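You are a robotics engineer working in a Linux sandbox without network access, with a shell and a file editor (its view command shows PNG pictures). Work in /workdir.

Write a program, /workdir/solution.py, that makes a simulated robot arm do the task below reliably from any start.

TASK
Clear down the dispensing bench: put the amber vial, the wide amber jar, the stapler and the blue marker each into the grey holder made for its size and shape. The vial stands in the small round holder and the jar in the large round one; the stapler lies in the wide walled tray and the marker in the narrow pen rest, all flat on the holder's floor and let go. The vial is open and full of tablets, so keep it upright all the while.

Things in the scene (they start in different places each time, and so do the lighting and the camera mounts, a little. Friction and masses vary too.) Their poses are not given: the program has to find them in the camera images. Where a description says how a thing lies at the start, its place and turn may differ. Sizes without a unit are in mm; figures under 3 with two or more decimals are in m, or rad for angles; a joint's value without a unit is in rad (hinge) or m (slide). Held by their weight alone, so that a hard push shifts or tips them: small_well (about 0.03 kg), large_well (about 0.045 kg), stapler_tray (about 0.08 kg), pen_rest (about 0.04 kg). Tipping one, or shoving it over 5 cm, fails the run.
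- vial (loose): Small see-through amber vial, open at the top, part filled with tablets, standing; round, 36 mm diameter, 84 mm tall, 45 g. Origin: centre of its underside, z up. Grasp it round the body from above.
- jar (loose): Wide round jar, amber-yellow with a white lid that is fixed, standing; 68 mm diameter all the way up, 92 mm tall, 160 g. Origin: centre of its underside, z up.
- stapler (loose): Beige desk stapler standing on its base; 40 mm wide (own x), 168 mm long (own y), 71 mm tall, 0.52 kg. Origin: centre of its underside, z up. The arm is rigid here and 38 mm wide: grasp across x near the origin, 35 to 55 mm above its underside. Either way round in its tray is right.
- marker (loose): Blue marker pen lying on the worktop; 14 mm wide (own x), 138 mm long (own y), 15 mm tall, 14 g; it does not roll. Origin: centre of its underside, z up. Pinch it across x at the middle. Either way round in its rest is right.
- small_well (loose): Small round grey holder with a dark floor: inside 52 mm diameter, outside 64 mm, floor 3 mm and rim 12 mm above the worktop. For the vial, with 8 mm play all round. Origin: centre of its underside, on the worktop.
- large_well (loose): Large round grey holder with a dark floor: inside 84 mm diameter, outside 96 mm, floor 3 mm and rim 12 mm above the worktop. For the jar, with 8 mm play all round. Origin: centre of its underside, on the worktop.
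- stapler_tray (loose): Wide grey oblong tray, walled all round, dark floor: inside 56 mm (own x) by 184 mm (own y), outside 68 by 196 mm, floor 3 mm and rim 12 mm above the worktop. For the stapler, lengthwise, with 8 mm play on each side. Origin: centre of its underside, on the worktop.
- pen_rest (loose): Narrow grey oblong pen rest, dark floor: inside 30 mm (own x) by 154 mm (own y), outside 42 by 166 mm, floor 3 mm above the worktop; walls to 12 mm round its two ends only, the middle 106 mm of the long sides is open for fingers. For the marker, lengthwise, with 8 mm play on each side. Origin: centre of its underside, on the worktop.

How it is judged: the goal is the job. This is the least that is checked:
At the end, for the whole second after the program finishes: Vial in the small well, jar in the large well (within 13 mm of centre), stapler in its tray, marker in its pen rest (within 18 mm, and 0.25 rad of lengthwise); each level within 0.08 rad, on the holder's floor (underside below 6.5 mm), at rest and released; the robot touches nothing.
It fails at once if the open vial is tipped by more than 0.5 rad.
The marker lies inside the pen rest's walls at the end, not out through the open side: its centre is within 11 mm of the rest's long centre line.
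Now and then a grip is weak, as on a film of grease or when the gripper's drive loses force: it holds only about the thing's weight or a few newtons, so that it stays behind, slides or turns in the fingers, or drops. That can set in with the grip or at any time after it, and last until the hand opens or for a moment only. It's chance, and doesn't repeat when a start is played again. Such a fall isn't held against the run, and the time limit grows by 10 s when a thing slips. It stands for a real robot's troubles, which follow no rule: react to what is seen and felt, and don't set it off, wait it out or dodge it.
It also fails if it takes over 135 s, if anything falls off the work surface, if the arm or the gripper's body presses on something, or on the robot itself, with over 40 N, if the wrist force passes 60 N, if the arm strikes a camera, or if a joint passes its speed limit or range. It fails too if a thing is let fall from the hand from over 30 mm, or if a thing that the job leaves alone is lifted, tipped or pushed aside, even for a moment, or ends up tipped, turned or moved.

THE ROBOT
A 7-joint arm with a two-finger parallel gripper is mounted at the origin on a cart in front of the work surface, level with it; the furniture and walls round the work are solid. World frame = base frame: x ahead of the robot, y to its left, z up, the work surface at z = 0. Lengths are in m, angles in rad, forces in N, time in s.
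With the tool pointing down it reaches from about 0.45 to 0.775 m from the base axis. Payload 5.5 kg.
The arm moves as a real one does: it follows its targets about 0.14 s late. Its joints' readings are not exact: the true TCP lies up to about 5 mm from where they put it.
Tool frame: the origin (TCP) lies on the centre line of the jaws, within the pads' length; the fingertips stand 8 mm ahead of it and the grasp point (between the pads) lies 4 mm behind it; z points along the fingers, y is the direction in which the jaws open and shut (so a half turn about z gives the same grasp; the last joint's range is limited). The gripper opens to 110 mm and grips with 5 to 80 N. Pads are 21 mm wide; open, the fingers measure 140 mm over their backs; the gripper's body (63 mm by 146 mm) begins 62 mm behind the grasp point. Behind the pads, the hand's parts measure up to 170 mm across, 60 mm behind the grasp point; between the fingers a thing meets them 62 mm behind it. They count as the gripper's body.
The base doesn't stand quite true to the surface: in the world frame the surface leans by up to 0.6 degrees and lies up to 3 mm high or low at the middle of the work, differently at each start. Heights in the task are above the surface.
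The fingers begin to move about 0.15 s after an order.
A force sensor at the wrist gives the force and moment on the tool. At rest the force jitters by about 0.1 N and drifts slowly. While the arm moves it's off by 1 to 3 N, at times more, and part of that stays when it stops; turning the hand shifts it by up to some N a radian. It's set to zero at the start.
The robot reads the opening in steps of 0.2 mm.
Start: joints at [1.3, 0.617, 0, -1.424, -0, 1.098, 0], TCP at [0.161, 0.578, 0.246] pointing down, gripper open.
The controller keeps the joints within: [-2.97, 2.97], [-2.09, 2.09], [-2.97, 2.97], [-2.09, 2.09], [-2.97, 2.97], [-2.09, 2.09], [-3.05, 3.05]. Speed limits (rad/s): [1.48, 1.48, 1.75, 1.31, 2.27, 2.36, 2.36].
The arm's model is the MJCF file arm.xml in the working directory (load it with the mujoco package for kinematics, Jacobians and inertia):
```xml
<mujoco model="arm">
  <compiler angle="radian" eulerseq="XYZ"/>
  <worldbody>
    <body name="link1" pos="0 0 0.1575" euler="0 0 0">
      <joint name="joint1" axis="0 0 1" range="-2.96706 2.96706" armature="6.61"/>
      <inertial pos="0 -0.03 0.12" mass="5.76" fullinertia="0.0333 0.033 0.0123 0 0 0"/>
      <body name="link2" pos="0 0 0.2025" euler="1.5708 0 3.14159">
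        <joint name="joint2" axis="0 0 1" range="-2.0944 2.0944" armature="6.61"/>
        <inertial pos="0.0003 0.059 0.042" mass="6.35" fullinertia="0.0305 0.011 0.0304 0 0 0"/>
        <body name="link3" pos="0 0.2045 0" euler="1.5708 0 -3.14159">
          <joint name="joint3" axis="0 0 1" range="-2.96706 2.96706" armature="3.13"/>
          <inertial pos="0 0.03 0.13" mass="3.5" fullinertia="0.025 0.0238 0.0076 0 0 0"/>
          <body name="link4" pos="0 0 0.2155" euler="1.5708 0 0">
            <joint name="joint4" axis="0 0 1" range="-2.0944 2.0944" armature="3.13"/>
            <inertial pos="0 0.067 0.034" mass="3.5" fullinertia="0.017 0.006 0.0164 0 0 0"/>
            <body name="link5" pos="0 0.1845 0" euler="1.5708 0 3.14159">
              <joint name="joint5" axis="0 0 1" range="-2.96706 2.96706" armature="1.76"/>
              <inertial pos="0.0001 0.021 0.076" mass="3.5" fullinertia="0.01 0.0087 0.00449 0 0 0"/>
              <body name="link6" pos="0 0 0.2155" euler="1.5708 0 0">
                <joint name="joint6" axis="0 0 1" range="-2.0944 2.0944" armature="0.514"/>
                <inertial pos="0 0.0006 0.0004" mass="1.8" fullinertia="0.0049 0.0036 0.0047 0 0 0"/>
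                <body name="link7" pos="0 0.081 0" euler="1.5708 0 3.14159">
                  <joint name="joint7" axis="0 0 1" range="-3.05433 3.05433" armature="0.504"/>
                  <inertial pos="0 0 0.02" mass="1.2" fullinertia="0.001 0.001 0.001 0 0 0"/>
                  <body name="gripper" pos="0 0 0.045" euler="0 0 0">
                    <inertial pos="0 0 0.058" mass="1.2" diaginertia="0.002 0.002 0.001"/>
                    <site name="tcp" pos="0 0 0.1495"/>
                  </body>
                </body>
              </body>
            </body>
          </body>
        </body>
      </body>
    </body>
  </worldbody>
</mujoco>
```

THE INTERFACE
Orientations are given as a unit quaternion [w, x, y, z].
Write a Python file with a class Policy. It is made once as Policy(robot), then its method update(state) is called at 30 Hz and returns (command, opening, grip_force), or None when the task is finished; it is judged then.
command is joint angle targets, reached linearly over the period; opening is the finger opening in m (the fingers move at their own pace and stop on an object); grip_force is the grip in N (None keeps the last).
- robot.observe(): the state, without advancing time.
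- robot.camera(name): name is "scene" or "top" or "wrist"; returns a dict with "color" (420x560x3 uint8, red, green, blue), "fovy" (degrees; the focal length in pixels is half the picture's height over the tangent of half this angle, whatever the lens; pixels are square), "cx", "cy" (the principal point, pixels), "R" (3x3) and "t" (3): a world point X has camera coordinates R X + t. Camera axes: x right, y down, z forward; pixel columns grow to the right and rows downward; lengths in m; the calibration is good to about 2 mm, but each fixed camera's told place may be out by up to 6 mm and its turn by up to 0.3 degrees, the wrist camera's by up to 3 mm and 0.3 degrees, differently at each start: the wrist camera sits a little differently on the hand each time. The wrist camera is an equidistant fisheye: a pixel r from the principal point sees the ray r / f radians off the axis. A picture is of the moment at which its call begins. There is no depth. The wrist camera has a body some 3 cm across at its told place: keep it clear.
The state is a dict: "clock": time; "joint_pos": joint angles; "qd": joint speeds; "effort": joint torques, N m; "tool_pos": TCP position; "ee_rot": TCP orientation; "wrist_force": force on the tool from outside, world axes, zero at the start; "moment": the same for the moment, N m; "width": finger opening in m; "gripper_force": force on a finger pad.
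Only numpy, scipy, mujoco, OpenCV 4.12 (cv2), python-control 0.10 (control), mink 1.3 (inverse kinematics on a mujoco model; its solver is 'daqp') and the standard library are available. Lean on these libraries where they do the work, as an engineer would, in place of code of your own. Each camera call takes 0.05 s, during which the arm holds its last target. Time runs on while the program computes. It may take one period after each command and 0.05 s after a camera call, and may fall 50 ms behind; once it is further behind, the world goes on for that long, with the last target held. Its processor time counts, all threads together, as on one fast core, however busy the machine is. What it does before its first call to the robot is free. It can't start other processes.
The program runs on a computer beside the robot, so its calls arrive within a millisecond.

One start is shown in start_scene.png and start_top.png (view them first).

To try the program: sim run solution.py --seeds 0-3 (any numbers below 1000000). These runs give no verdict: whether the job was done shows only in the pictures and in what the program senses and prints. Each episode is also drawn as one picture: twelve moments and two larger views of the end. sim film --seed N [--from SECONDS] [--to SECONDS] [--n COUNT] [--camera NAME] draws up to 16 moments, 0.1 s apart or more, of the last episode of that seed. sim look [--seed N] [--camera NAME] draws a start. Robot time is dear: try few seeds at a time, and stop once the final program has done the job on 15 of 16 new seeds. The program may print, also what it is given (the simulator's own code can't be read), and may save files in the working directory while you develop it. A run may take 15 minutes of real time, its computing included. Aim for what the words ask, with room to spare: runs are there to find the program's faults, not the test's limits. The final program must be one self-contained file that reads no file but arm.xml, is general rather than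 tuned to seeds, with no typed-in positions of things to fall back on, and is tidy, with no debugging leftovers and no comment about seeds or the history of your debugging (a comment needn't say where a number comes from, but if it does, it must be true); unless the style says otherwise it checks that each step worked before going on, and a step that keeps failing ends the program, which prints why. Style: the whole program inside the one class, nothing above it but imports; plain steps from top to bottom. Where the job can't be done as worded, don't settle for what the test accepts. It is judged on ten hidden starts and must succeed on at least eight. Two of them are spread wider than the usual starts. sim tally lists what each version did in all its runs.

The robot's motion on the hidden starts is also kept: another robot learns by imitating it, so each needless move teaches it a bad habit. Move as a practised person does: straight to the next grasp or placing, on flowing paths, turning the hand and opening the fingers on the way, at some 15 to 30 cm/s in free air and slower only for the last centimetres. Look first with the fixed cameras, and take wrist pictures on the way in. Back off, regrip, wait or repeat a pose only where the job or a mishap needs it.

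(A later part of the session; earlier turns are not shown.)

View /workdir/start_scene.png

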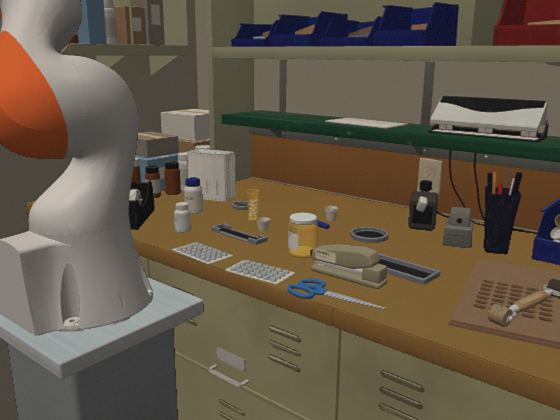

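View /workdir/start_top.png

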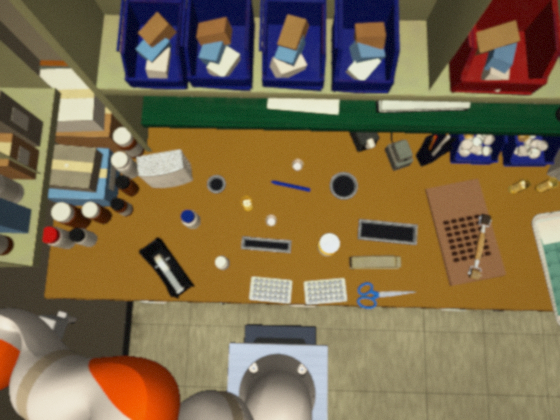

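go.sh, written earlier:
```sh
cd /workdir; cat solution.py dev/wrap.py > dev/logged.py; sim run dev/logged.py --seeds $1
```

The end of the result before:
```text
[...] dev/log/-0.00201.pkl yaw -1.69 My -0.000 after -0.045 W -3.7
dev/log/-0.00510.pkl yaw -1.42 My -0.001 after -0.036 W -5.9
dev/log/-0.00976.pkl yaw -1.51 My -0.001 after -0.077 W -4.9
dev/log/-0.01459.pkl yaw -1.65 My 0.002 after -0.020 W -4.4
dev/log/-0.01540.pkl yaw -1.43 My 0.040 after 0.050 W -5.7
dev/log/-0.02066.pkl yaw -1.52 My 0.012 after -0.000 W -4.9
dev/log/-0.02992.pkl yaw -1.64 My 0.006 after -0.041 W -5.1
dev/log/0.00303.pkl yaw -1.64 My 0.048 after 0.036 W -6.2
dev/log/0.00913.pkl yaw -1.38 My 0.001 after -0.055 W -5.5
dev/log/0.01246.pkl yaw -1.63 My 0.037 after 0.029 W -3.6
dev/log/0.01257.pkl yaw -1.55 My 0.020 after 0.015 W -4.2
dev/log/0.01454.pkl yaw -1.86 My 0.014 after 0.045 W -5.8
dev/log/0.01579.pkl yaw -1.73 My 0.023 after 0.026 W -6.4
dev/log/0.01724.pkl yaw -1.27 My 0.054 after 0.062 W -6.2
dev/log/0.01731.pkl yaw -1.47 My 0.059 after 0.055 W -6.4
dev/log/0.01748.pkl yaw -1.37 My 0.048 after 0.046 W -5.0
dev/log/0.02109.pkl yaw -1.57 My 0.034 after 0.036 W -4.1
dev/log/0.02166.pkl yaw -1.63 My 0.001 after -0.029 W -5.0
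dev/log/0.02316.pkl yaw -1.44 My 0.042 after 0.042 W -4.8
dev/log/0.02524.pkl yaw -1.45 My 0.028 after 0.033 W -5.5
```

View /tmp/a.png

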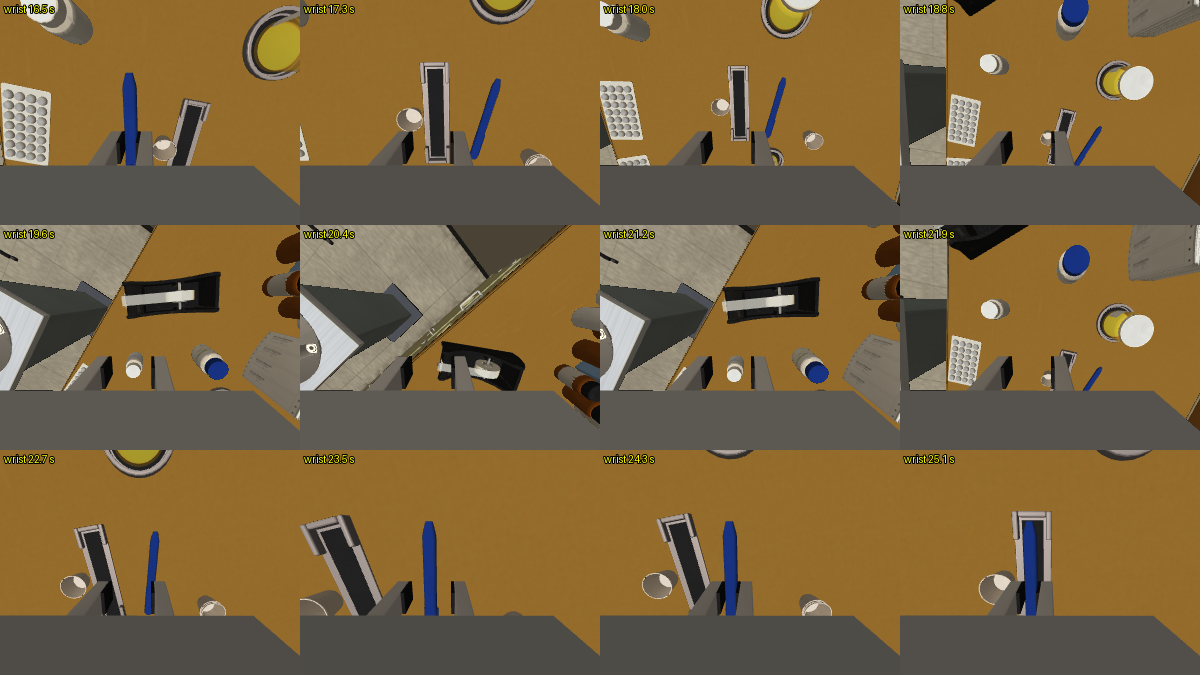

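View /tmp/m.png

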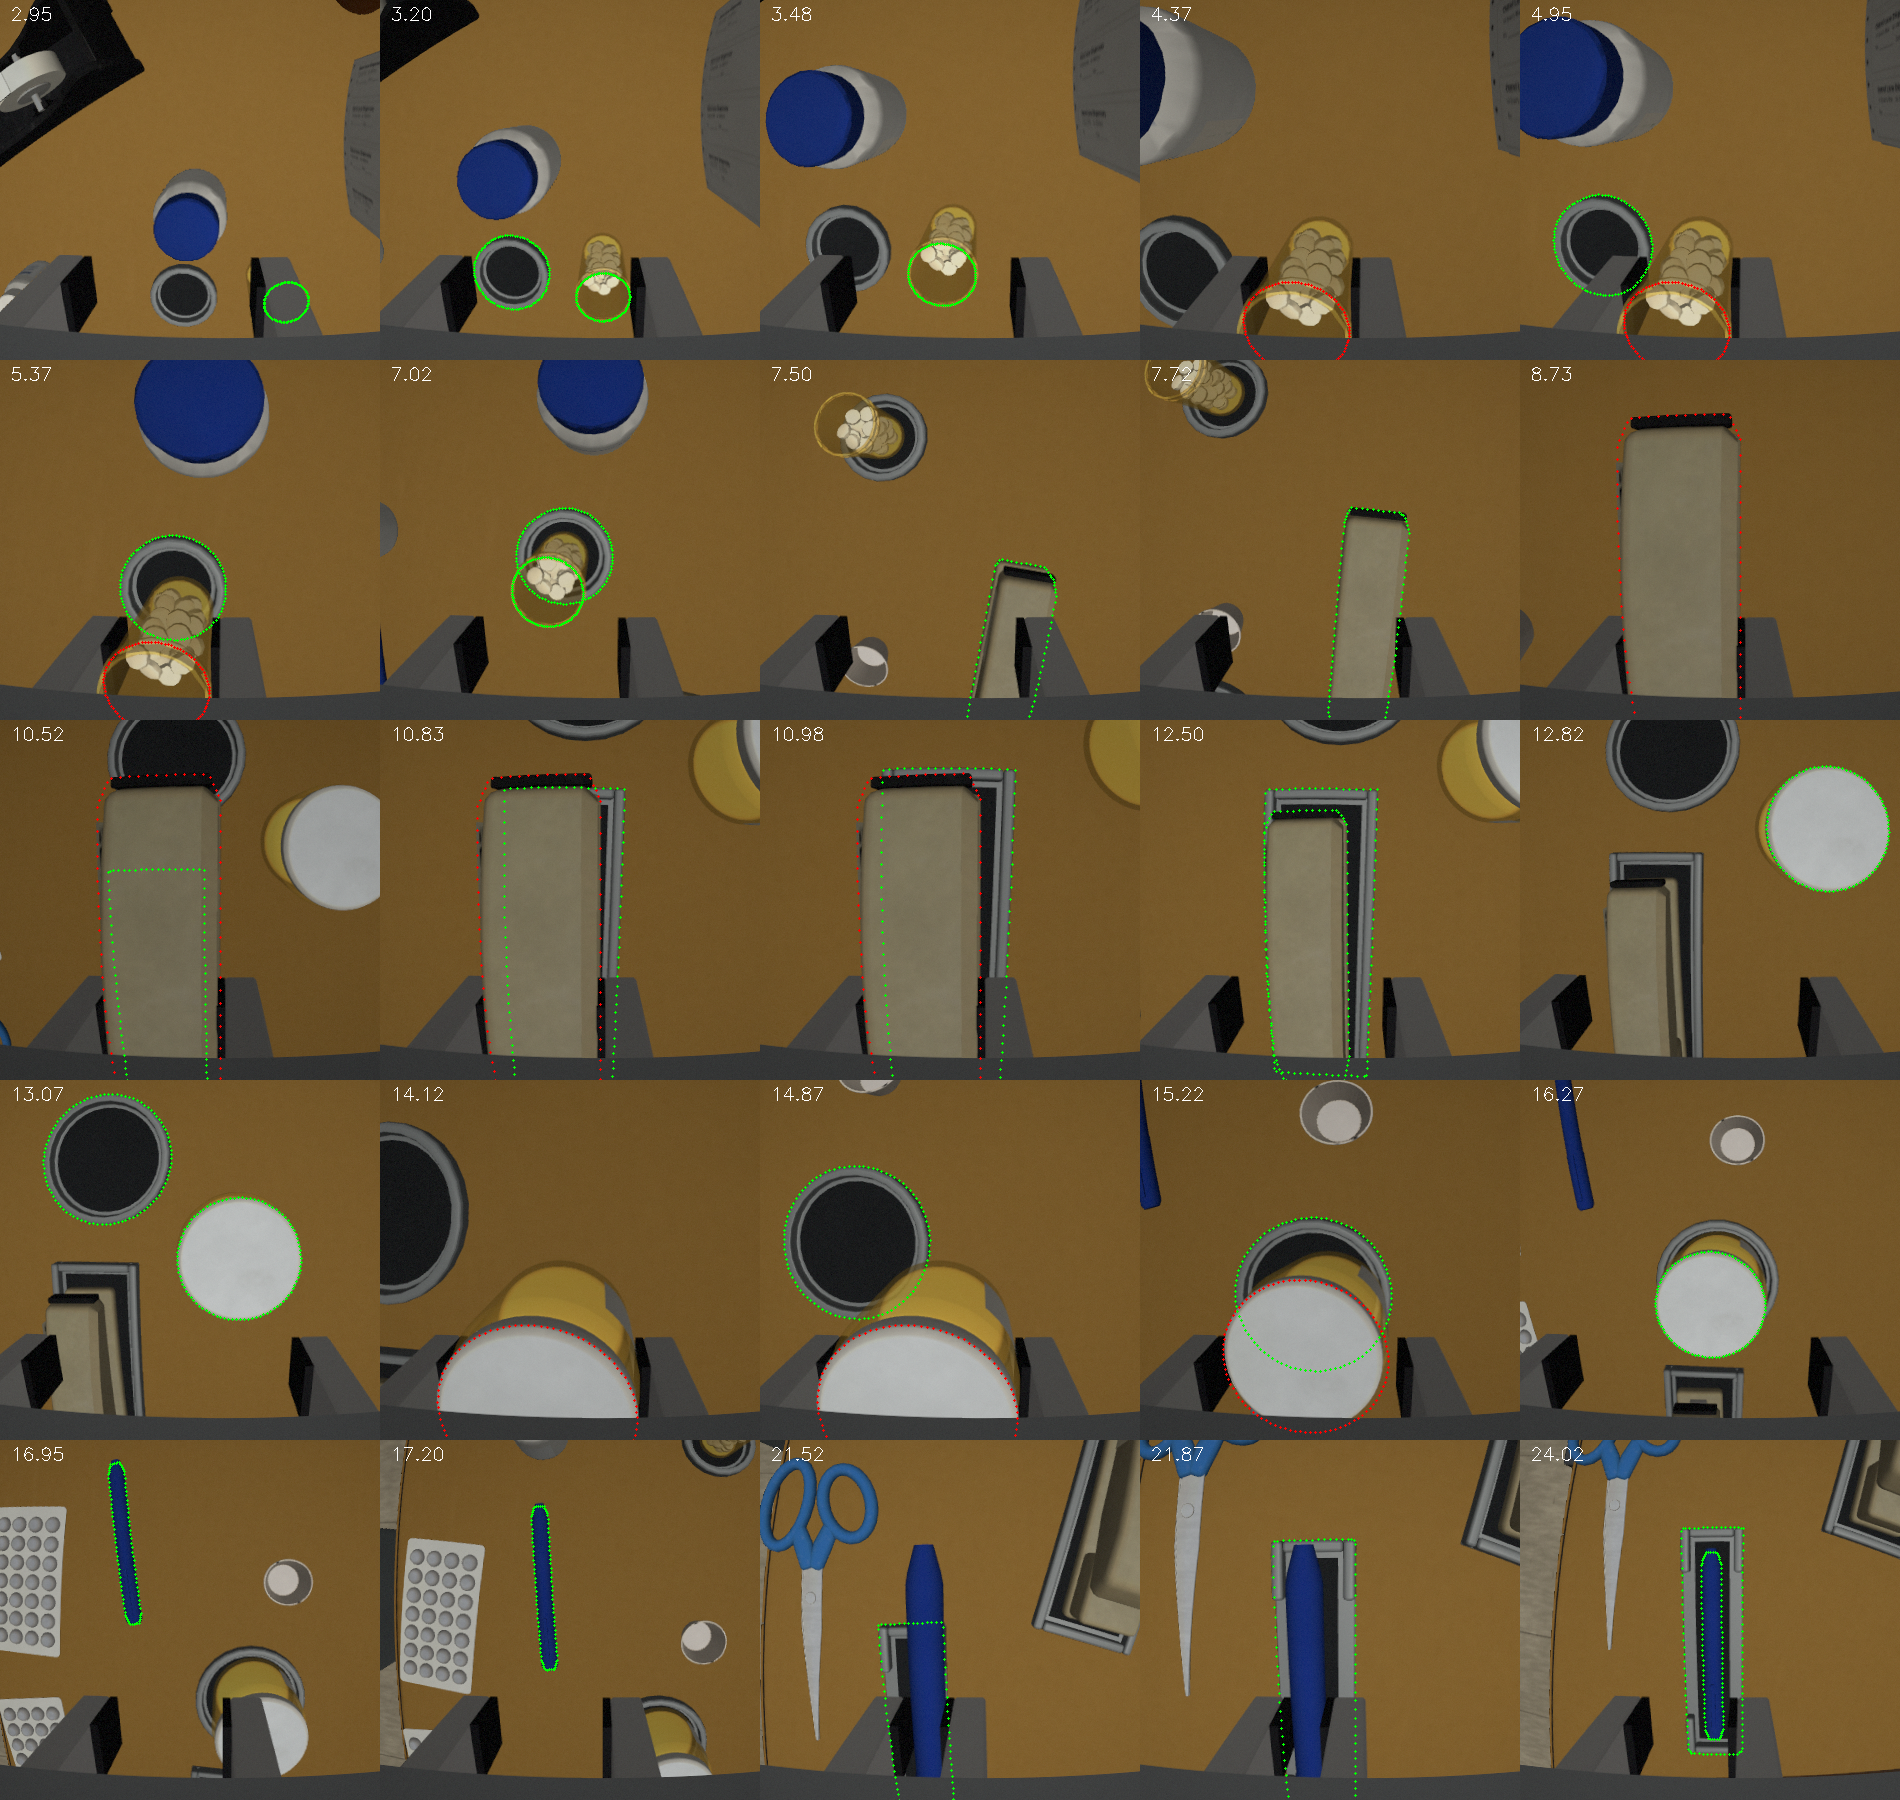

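```bash
cd /workdir; PYTHONPATH=dev python - <<'E'
from ed import *
rep('(0.043, 19)','(0.047, 19)')
rep("    GAPE = ","    BALANCE = 0.008                           # the stapler's weight lies this far towards its hinge\n    GAPE = ")
rep('''                    heights = self.heights({**self.pose, **moved}, (name, holder), 0.004)
                    crowding[key] = sum(self.best_yaw(name, spot, heights)[1] for spot in (name, holder))
''','''                    crowding[key] = self.best_grip(name, {**self.pose, **moved})[0]
''')
rep('''        self.grip = np.array([0, 0, -self.GRASP[name][0], 0, 0])
        self.face(name, name)
''','''        _, along, yaw, holder_yaw = self.best_grip(name, self.pose)
        self.face(name, yaw)
        self.face(self.HOLDER[name], holder_yaw)
        if name == "stapler":
            along = self.BALANCE * np.sign(self.shape[name][0, 0])
        self.grip = np.array([along, 0, -self.GRASP[name][0], 0, 0])
''')
rep("        self.face(name, holder)\n","")
between('    def best_yaw','    def ramp','''    def best_yaw(self, name, pose, along, from_yaw, maps):
        """The hand's yaw for handling a thing at a pose: roomy first, then little turning. Returns cost, yaw."""
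        yaws = (from_yaw + np.radians(np.arange(-180, 181, 5)) if name in self.ROUND else
                pose[3] + np.pi * np.arange(-3, 4))
        last_joint = np.arctan2(pose[1], pose[0]) - yaws - np.pi
        yaws = yaws[abs(last_joint) < 2.85]
        poses = np.c_[np.tile(pose[:3], (len(yaws), 1)), yaws]
        points = self.underside(self.SIZE[name][1] + self.GAPE) - (along, 0, 0)
        cost = 0.2 * abs(yaws - from_yaw)
        for heights, weight in zip(maps, (30, 6)):
            overlap = self.touching_heights(heights, poses, points) + 0.003 - self.GRASP[name][0]
            cost += weight * np.clip(overlap, 0, 0.02).sum(1)
        forward = pose[0] + (np.exp(1j * yaws[:, None]) * (points[:, 0] + 1j * points[:, 1])).real.max(1)
        cost += 150 * np.maximum(forward - self.SHELF_X, 0)
        return cost.min(), yaws[np.argmin(cost)]

    def best_grip(self, name, poses):
        """Where along a thing to hold it, and the yaws for taking and placing it. Returns their cost first."""
        holder = self.HOLDER[name]
        maps = [self.heights(poses, (name, holder), margin) for margin in (0.004, 0.012)]
        options = []
        for along in np.linspace(-0.036, 0.036, 9) if name == "marker" else (0.0,):
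            take, yaw = self.best_yaw(name, poses[name], along, self.target[3], maps)
            put, holder_yaw = self.best_yaw(name, poses[holder], along, yaw, maps)
            options.append((take + put + 12 * abs(along), along, yaw, holder_yaw))
        return min(options)

    def face(self, name, yaw):
        """Turn a thing's own frame to the yaw at which the hand will meet it."""
        if name not in self.ROUND and np.cos(yaw - self.pose[name][3]) < 0:
            self.shape[name] = self.shape[name] * (-1, -1, 1)
        self.pose[name][3:] = yaw, 0

''')
rep("if in_view < 0.25 or","if in_view < (0.25 if name in self.HOLDER else 0.15) or")
rep("self.cover(cam, known, 3) > 0","self.cover(cam, known, 1 if cam is top else 3) > 0")
rep('''            if np.linalg.norm((self.hand_for(holder) - self.hand) * (1, 1, 0, 0.08, 0.08)) < 0.004:''','''            if np.linalg.norm((self.hand_for(holder) - self.hand) * (1, 1, 0.15, 0.08, 0.08)) < 0.004:''')
rep('''        self.pose[name] = self.held_pose() * (1, 1, 1, 1, 0)
''','''        self.pose[name] = self.held_pose() * (1, 1, 1, 1, 0)
        self.pose[name][2] = np.clip(self.pose[name][2], *self.pose[holder][2] + np.array([self.FLOOR, 0.006]))
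''')
rep('''                    return "slipped out of the fingers"
''','''                    return "slipped out of the fingers"
                # Ask for more force while the pads feel too little.
                self.force = np.clip(self.force + 0.3 * (squeeze - self.state["gripper_force"]), squeeze, 2.5 * squeeze)
''')
rep('''        holder, gripped = self.HOLDER[name], self.state["width"]''','''        holder, gripped, squeeze = self.HOLDER[name], self.state["width"], self.GRASP[name][1]''')
rep('print("All four things are in their holders.")','print("Done: each of the four things was seen seated in its holder.")')
save()
w=open('dev/wrap.py').read()
w=w.replace("t=time.process_time();r=","n0=len(s.todo);t=time.process_time();r=").replace("if r is None or np","if r is None or 0<n0<len(s.todo) or np")
open('dev/wrap.py','w').write(w)
E
python dev/maps.py | grep blue; cp /tmp/m.png /tmp/a.png; sh dev/go.sh 26; python dev/show.py $(ls -t dev/log | head -1 | sed s/.pkl//) 0 19
```

View /tmp/a.png

View /tmp/m.png

```text
blue 0.06 white 0.085 cup 0.039 cup2 0.053
blue 0.13 white 0.09 cup 0.083 cup2 0.08
blue 0.118 white 0.09 cup 0.083 cup2 0.07
blue 0.124 white 0.096 cup 0.079 cup2 0.07
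blue 0.12 white 0.096 cup 0.069 cup2 0.08
blue 0.118 white 0.079 cup 0.067 cup2 0.04
seed 26: stopped at 31.83 s: the force at the wrist passed 60 N (31.83 s, 0.66 s of it while the program computed)
  peaks (forces smoothed over 0.04 s; joint_speed as a share of its limit): {'wrist_N': 61.48, 'joint_speed': 0.68}
  printed:
    The vial is not seated in its holder.
    LOG 0.00846
    7.11 TOUCH vial push 5.2 dz -2.6
    The jar is not seated in its holder.
    LOG 0.00846
    7.11 TOUCH vial push 5.2 dz -2.6
    12.41 TOUCH jar push 17.9 dz 1.3
    13.34 HOME jar False [0.5 0.8 7.8] 0.000
    The vial is not where it was expected.
    LOG 0.00846
    7.11 TOUCH vial push 5.2 dz -2.6
    12.41 TOUCH jar push 17.9 dz 1.3
    13.34 HOME jar False [0.5 0.8 7.8] 0.000
    17.79 TOUCH marker push 0.9 dz 0.3
    18.52 HOME marker True [1.4 1.  2. ] -0.007
    23.09 TOUCH stapler push 16.8 dz 0.6
    23.93 HOME stapler True [-4.   1.8  2.8] 0.006
    25.89 HOME vial True [0.3 1.4 2.2] 0.000
    LOG 0.00846
    7.11 TOUCH vial push 5.2 dz -2.6
    12.41 TOUCH jar push 17.9 dz 1.3
    13.34 HOME jar False [0.5 0.8 7.8] 0.000
    17.79 TOUCH marker push 0.9 dz 0.3
    18.52 HOME marker True [1.4 1.  2. ] -0.007
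    23.09 TOUCH stapler push 16.8 dz 0.6
    23.93 HOME stapler True [-4.   1.8  2.8] 0.006
    25.89 HOME vial True [0.3 1.4 2.2] 0.000
    LOG 0.00846
    7.11 TOUCH vial push 5.2 dz -2.6
    12.41 TOUCH jar push 17.9 dz 1.3
    13.34 HOME jar False [0.5 0.8 7.8] 0.000
    17.79 TOUCH marker push 0.9 dz 0.3
    18.52 HOME marker True [1.4 1.  2. ] -0.007
    23.09 TOUCH stapler push 16.8 dz 0.6
    23.93 HOME stapler True [-4.   1.8  2.8] 0.006
    25.89 HOME vial True [0.3 1.4 2.2] 0.000
seed 26 drawn, picture: /workdir/pics/film_32_26.png
1 run
0.00 0 fit pads [158.4 576.2 245.9] d [-2.1 -1.9  0.4 -0.  -0. ] sd [0.1 0.1 0.2] view 1.00 sup 0.99 h 246
2.74 1 fit large_well [684.3 199.5  -9.2] d [  3.8 -13.8  -9.2   0.    0. ] sd [1.  0.8 1.6] view 1.00 sup 1.00 h 203
2.74 2 fit vial [524.2 213.8  -8. ] d [ 2.1  3.3 -0.5  0.  -0. ] sd [0.6 1.2 2. ] view 0.65 sup 0.71 h 203
3.02 3 fit large_well [685.9 200.2 -10.6] d [ 1.7  0.7 -1.4 -0.   0. ] sd [0.6 0.4 1. ] view 1.00 sup 1.00 h 155
3.02 4 fit vial [525.4 214.2  -9. ] d [ 1.3  0.5 -1.  -0.  -0. ] sd [0.5 1.1 1.8] view 0.65 sup 0.32 h 155
3.21 5 fit vial [524.8 216.8  -7.8] d [ 0.6  3.   0.2 -0.  -0. ] sd [0.3 0.6 1.3] view 1.00 sup 0.68 h 125
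4.06 6 INHAND vial [524.9 216.9 -13.6] d [ 0.2  0.1 -5.7  0.  -0. ] sd [0.6 1.2 2.4] view 0.25 sup 1.00 h 42
5.84 7 INHAND vial [631.  -57.   68.7] d [ 0.2 -0.  -6.1  0.   0. ] sd [0.6 1.2 2.4] view 0.25 sup 1.00 h 125
5.84 8 fit small_well [ 651.5 -113.7   -7.9] d [-1.2  1.6  0.1 -0.  -0. ] sd [0.4 0.9 2.2] view 0.47 sup 1.00 h 125
6.16 9 INHAND vial [ 648.7 -104.7   45.4] d [ 0.2 -0.  -4.9  0.   0. ] sd [0.6 1.2 2.4] view 0.25 sup 1.00 h 102
6.16 10 fit small_well [ 651.4 -109.3   -5.8] d [-0.1  4.4  2.1  0.   0. ] sd [0.2 0.3 1.4] view 0.62 sup 1.00 h 102
7.11 TOUCH vial push 5.2 dz -2.6
8.04 11 fit vial [ 649.3 -108.8   -1.6] d [-2.2  0.5  1.2 -0.  -0. ] sd [0.4 0.7 1.5] view 1.00 sup 0.44 h 123
8.04 12 fit small_well [ 649.5 -108.    -5.1] d [-1.9  1.3  0.7  0.  -0. ] sd [0.3 0.3 1.1] view 0.68 sup 1.00 h 123
8.46 13 fit jar [465.3 -66.8  -3.1] d [-0.3  4.2  2.4  0.  -0. ] sd [0.9 0.3 1.4] view 0.69 sup 1.00 h 150
8.71 14 fit jar [466.6 -67.5  -1.4] d [ 1.4 -0.8  1.7 -0.   0. ] sd [0.3 0.3 0.8] view 0.93 sup 1.00 h 149
9.79 15 INHAND jar [466.7 -69.1  -3.8] d [ 0.1 -1.6 -2.4  0.   0.7] sd [0.5 0.9 2.4] view 0.29 sup 1.00 h 54
11.44 16 INHAND jar [646.3 149.2  84.4] d [ 0.1 -1.6 -2.5  0.   0.7] sd [0.5 0.9 2.4] view 0.29 sup 1.00 h 142
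11.44 17 fit large_well [686.2 207.8  -8.5] d [0.3 7.7 2.2 0.  0. ] sd [0.2 0.3 0.8] view 1.00 sup 0.90 h 142
11.79 18 INHAND jar [681.6 197.8  45. ] d [ 0.  -1.7  0.3  0.   0.7] sd [0.5 0.9 2.3] view 0.29 sup 1.00 h 103
11.79 19 fit large_well [685.3 208.9  -8.3] d [-0.9  1.   0.1 -0.  -0. ] sd [0.2 0.2 0.8] view 0.60 sup 1.00 h 103
12.41 TOUCH jar push 17.9 dz 1.3
13.34 20 fit jar [684.2 206.4   0.2] d [-1.3 -2.4  4.3  0.  -0. ] sd [0.2 0.2 0.6] view 1.00 sup 1.00 h 129
13.34 21 fit large_well [683.6 207.1  -7.7] d [-1.8 -1.7  0.6  0.  -0. ] sd [0.3 0.3 1.1] view 0.56 sup 1.00 h 129
13.34 HOME jar False [0.5 0.8 7.8] 0.000
14.09 22 fit marker [472.5  85.1  -5.4] d [ -2.5  -3.2   0.  -24.3  -0. ] sd [0.5 0.8 0.1] view 0.58 sup 0.98 h 149
14.38 23 fit marker [473.6  83.5  -5.4] d [ 1.2 -1.6  0.  13.5 -0. ] sd [0.2 0.6 0.1] view 1.00 sup 1.00 h 131
16.52 24 fit pen_rest [586.   29.3  -3. ] d [  3.4  -3.8   2.5 -23.8  -0. ] sd [0.3 0.3 0.7] view 1.00 sup 0.86 h 100
16.88 25 fit pen_rest [586.2  30.4  -2.8] d [ 0.2  1.1  0.2 -8.2  0. ] sd [0.2 0.4 1. ] view 0.45 sup 1.00 h 95
17.79 TOUCH marker push 0.9 dz 0.3
18.52 26 fit marker [585.9  29.3  -0.4] d [-0.3 -1.1 -0.6 -7.5 -0. ] sd [0.2 0.5 0.9] view 1.00 sup 0.93 h 55
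18.52 27 fit pen_rest [585.   30.8  -2.4] d [-1.2  0.4  0.4 -0.6 -0. ] sd [0.2 0.4 0.6] view 0.77 sup 0.82 h 55
18.52 HOME marker True [1.4 1.  2. ] -0.007
```

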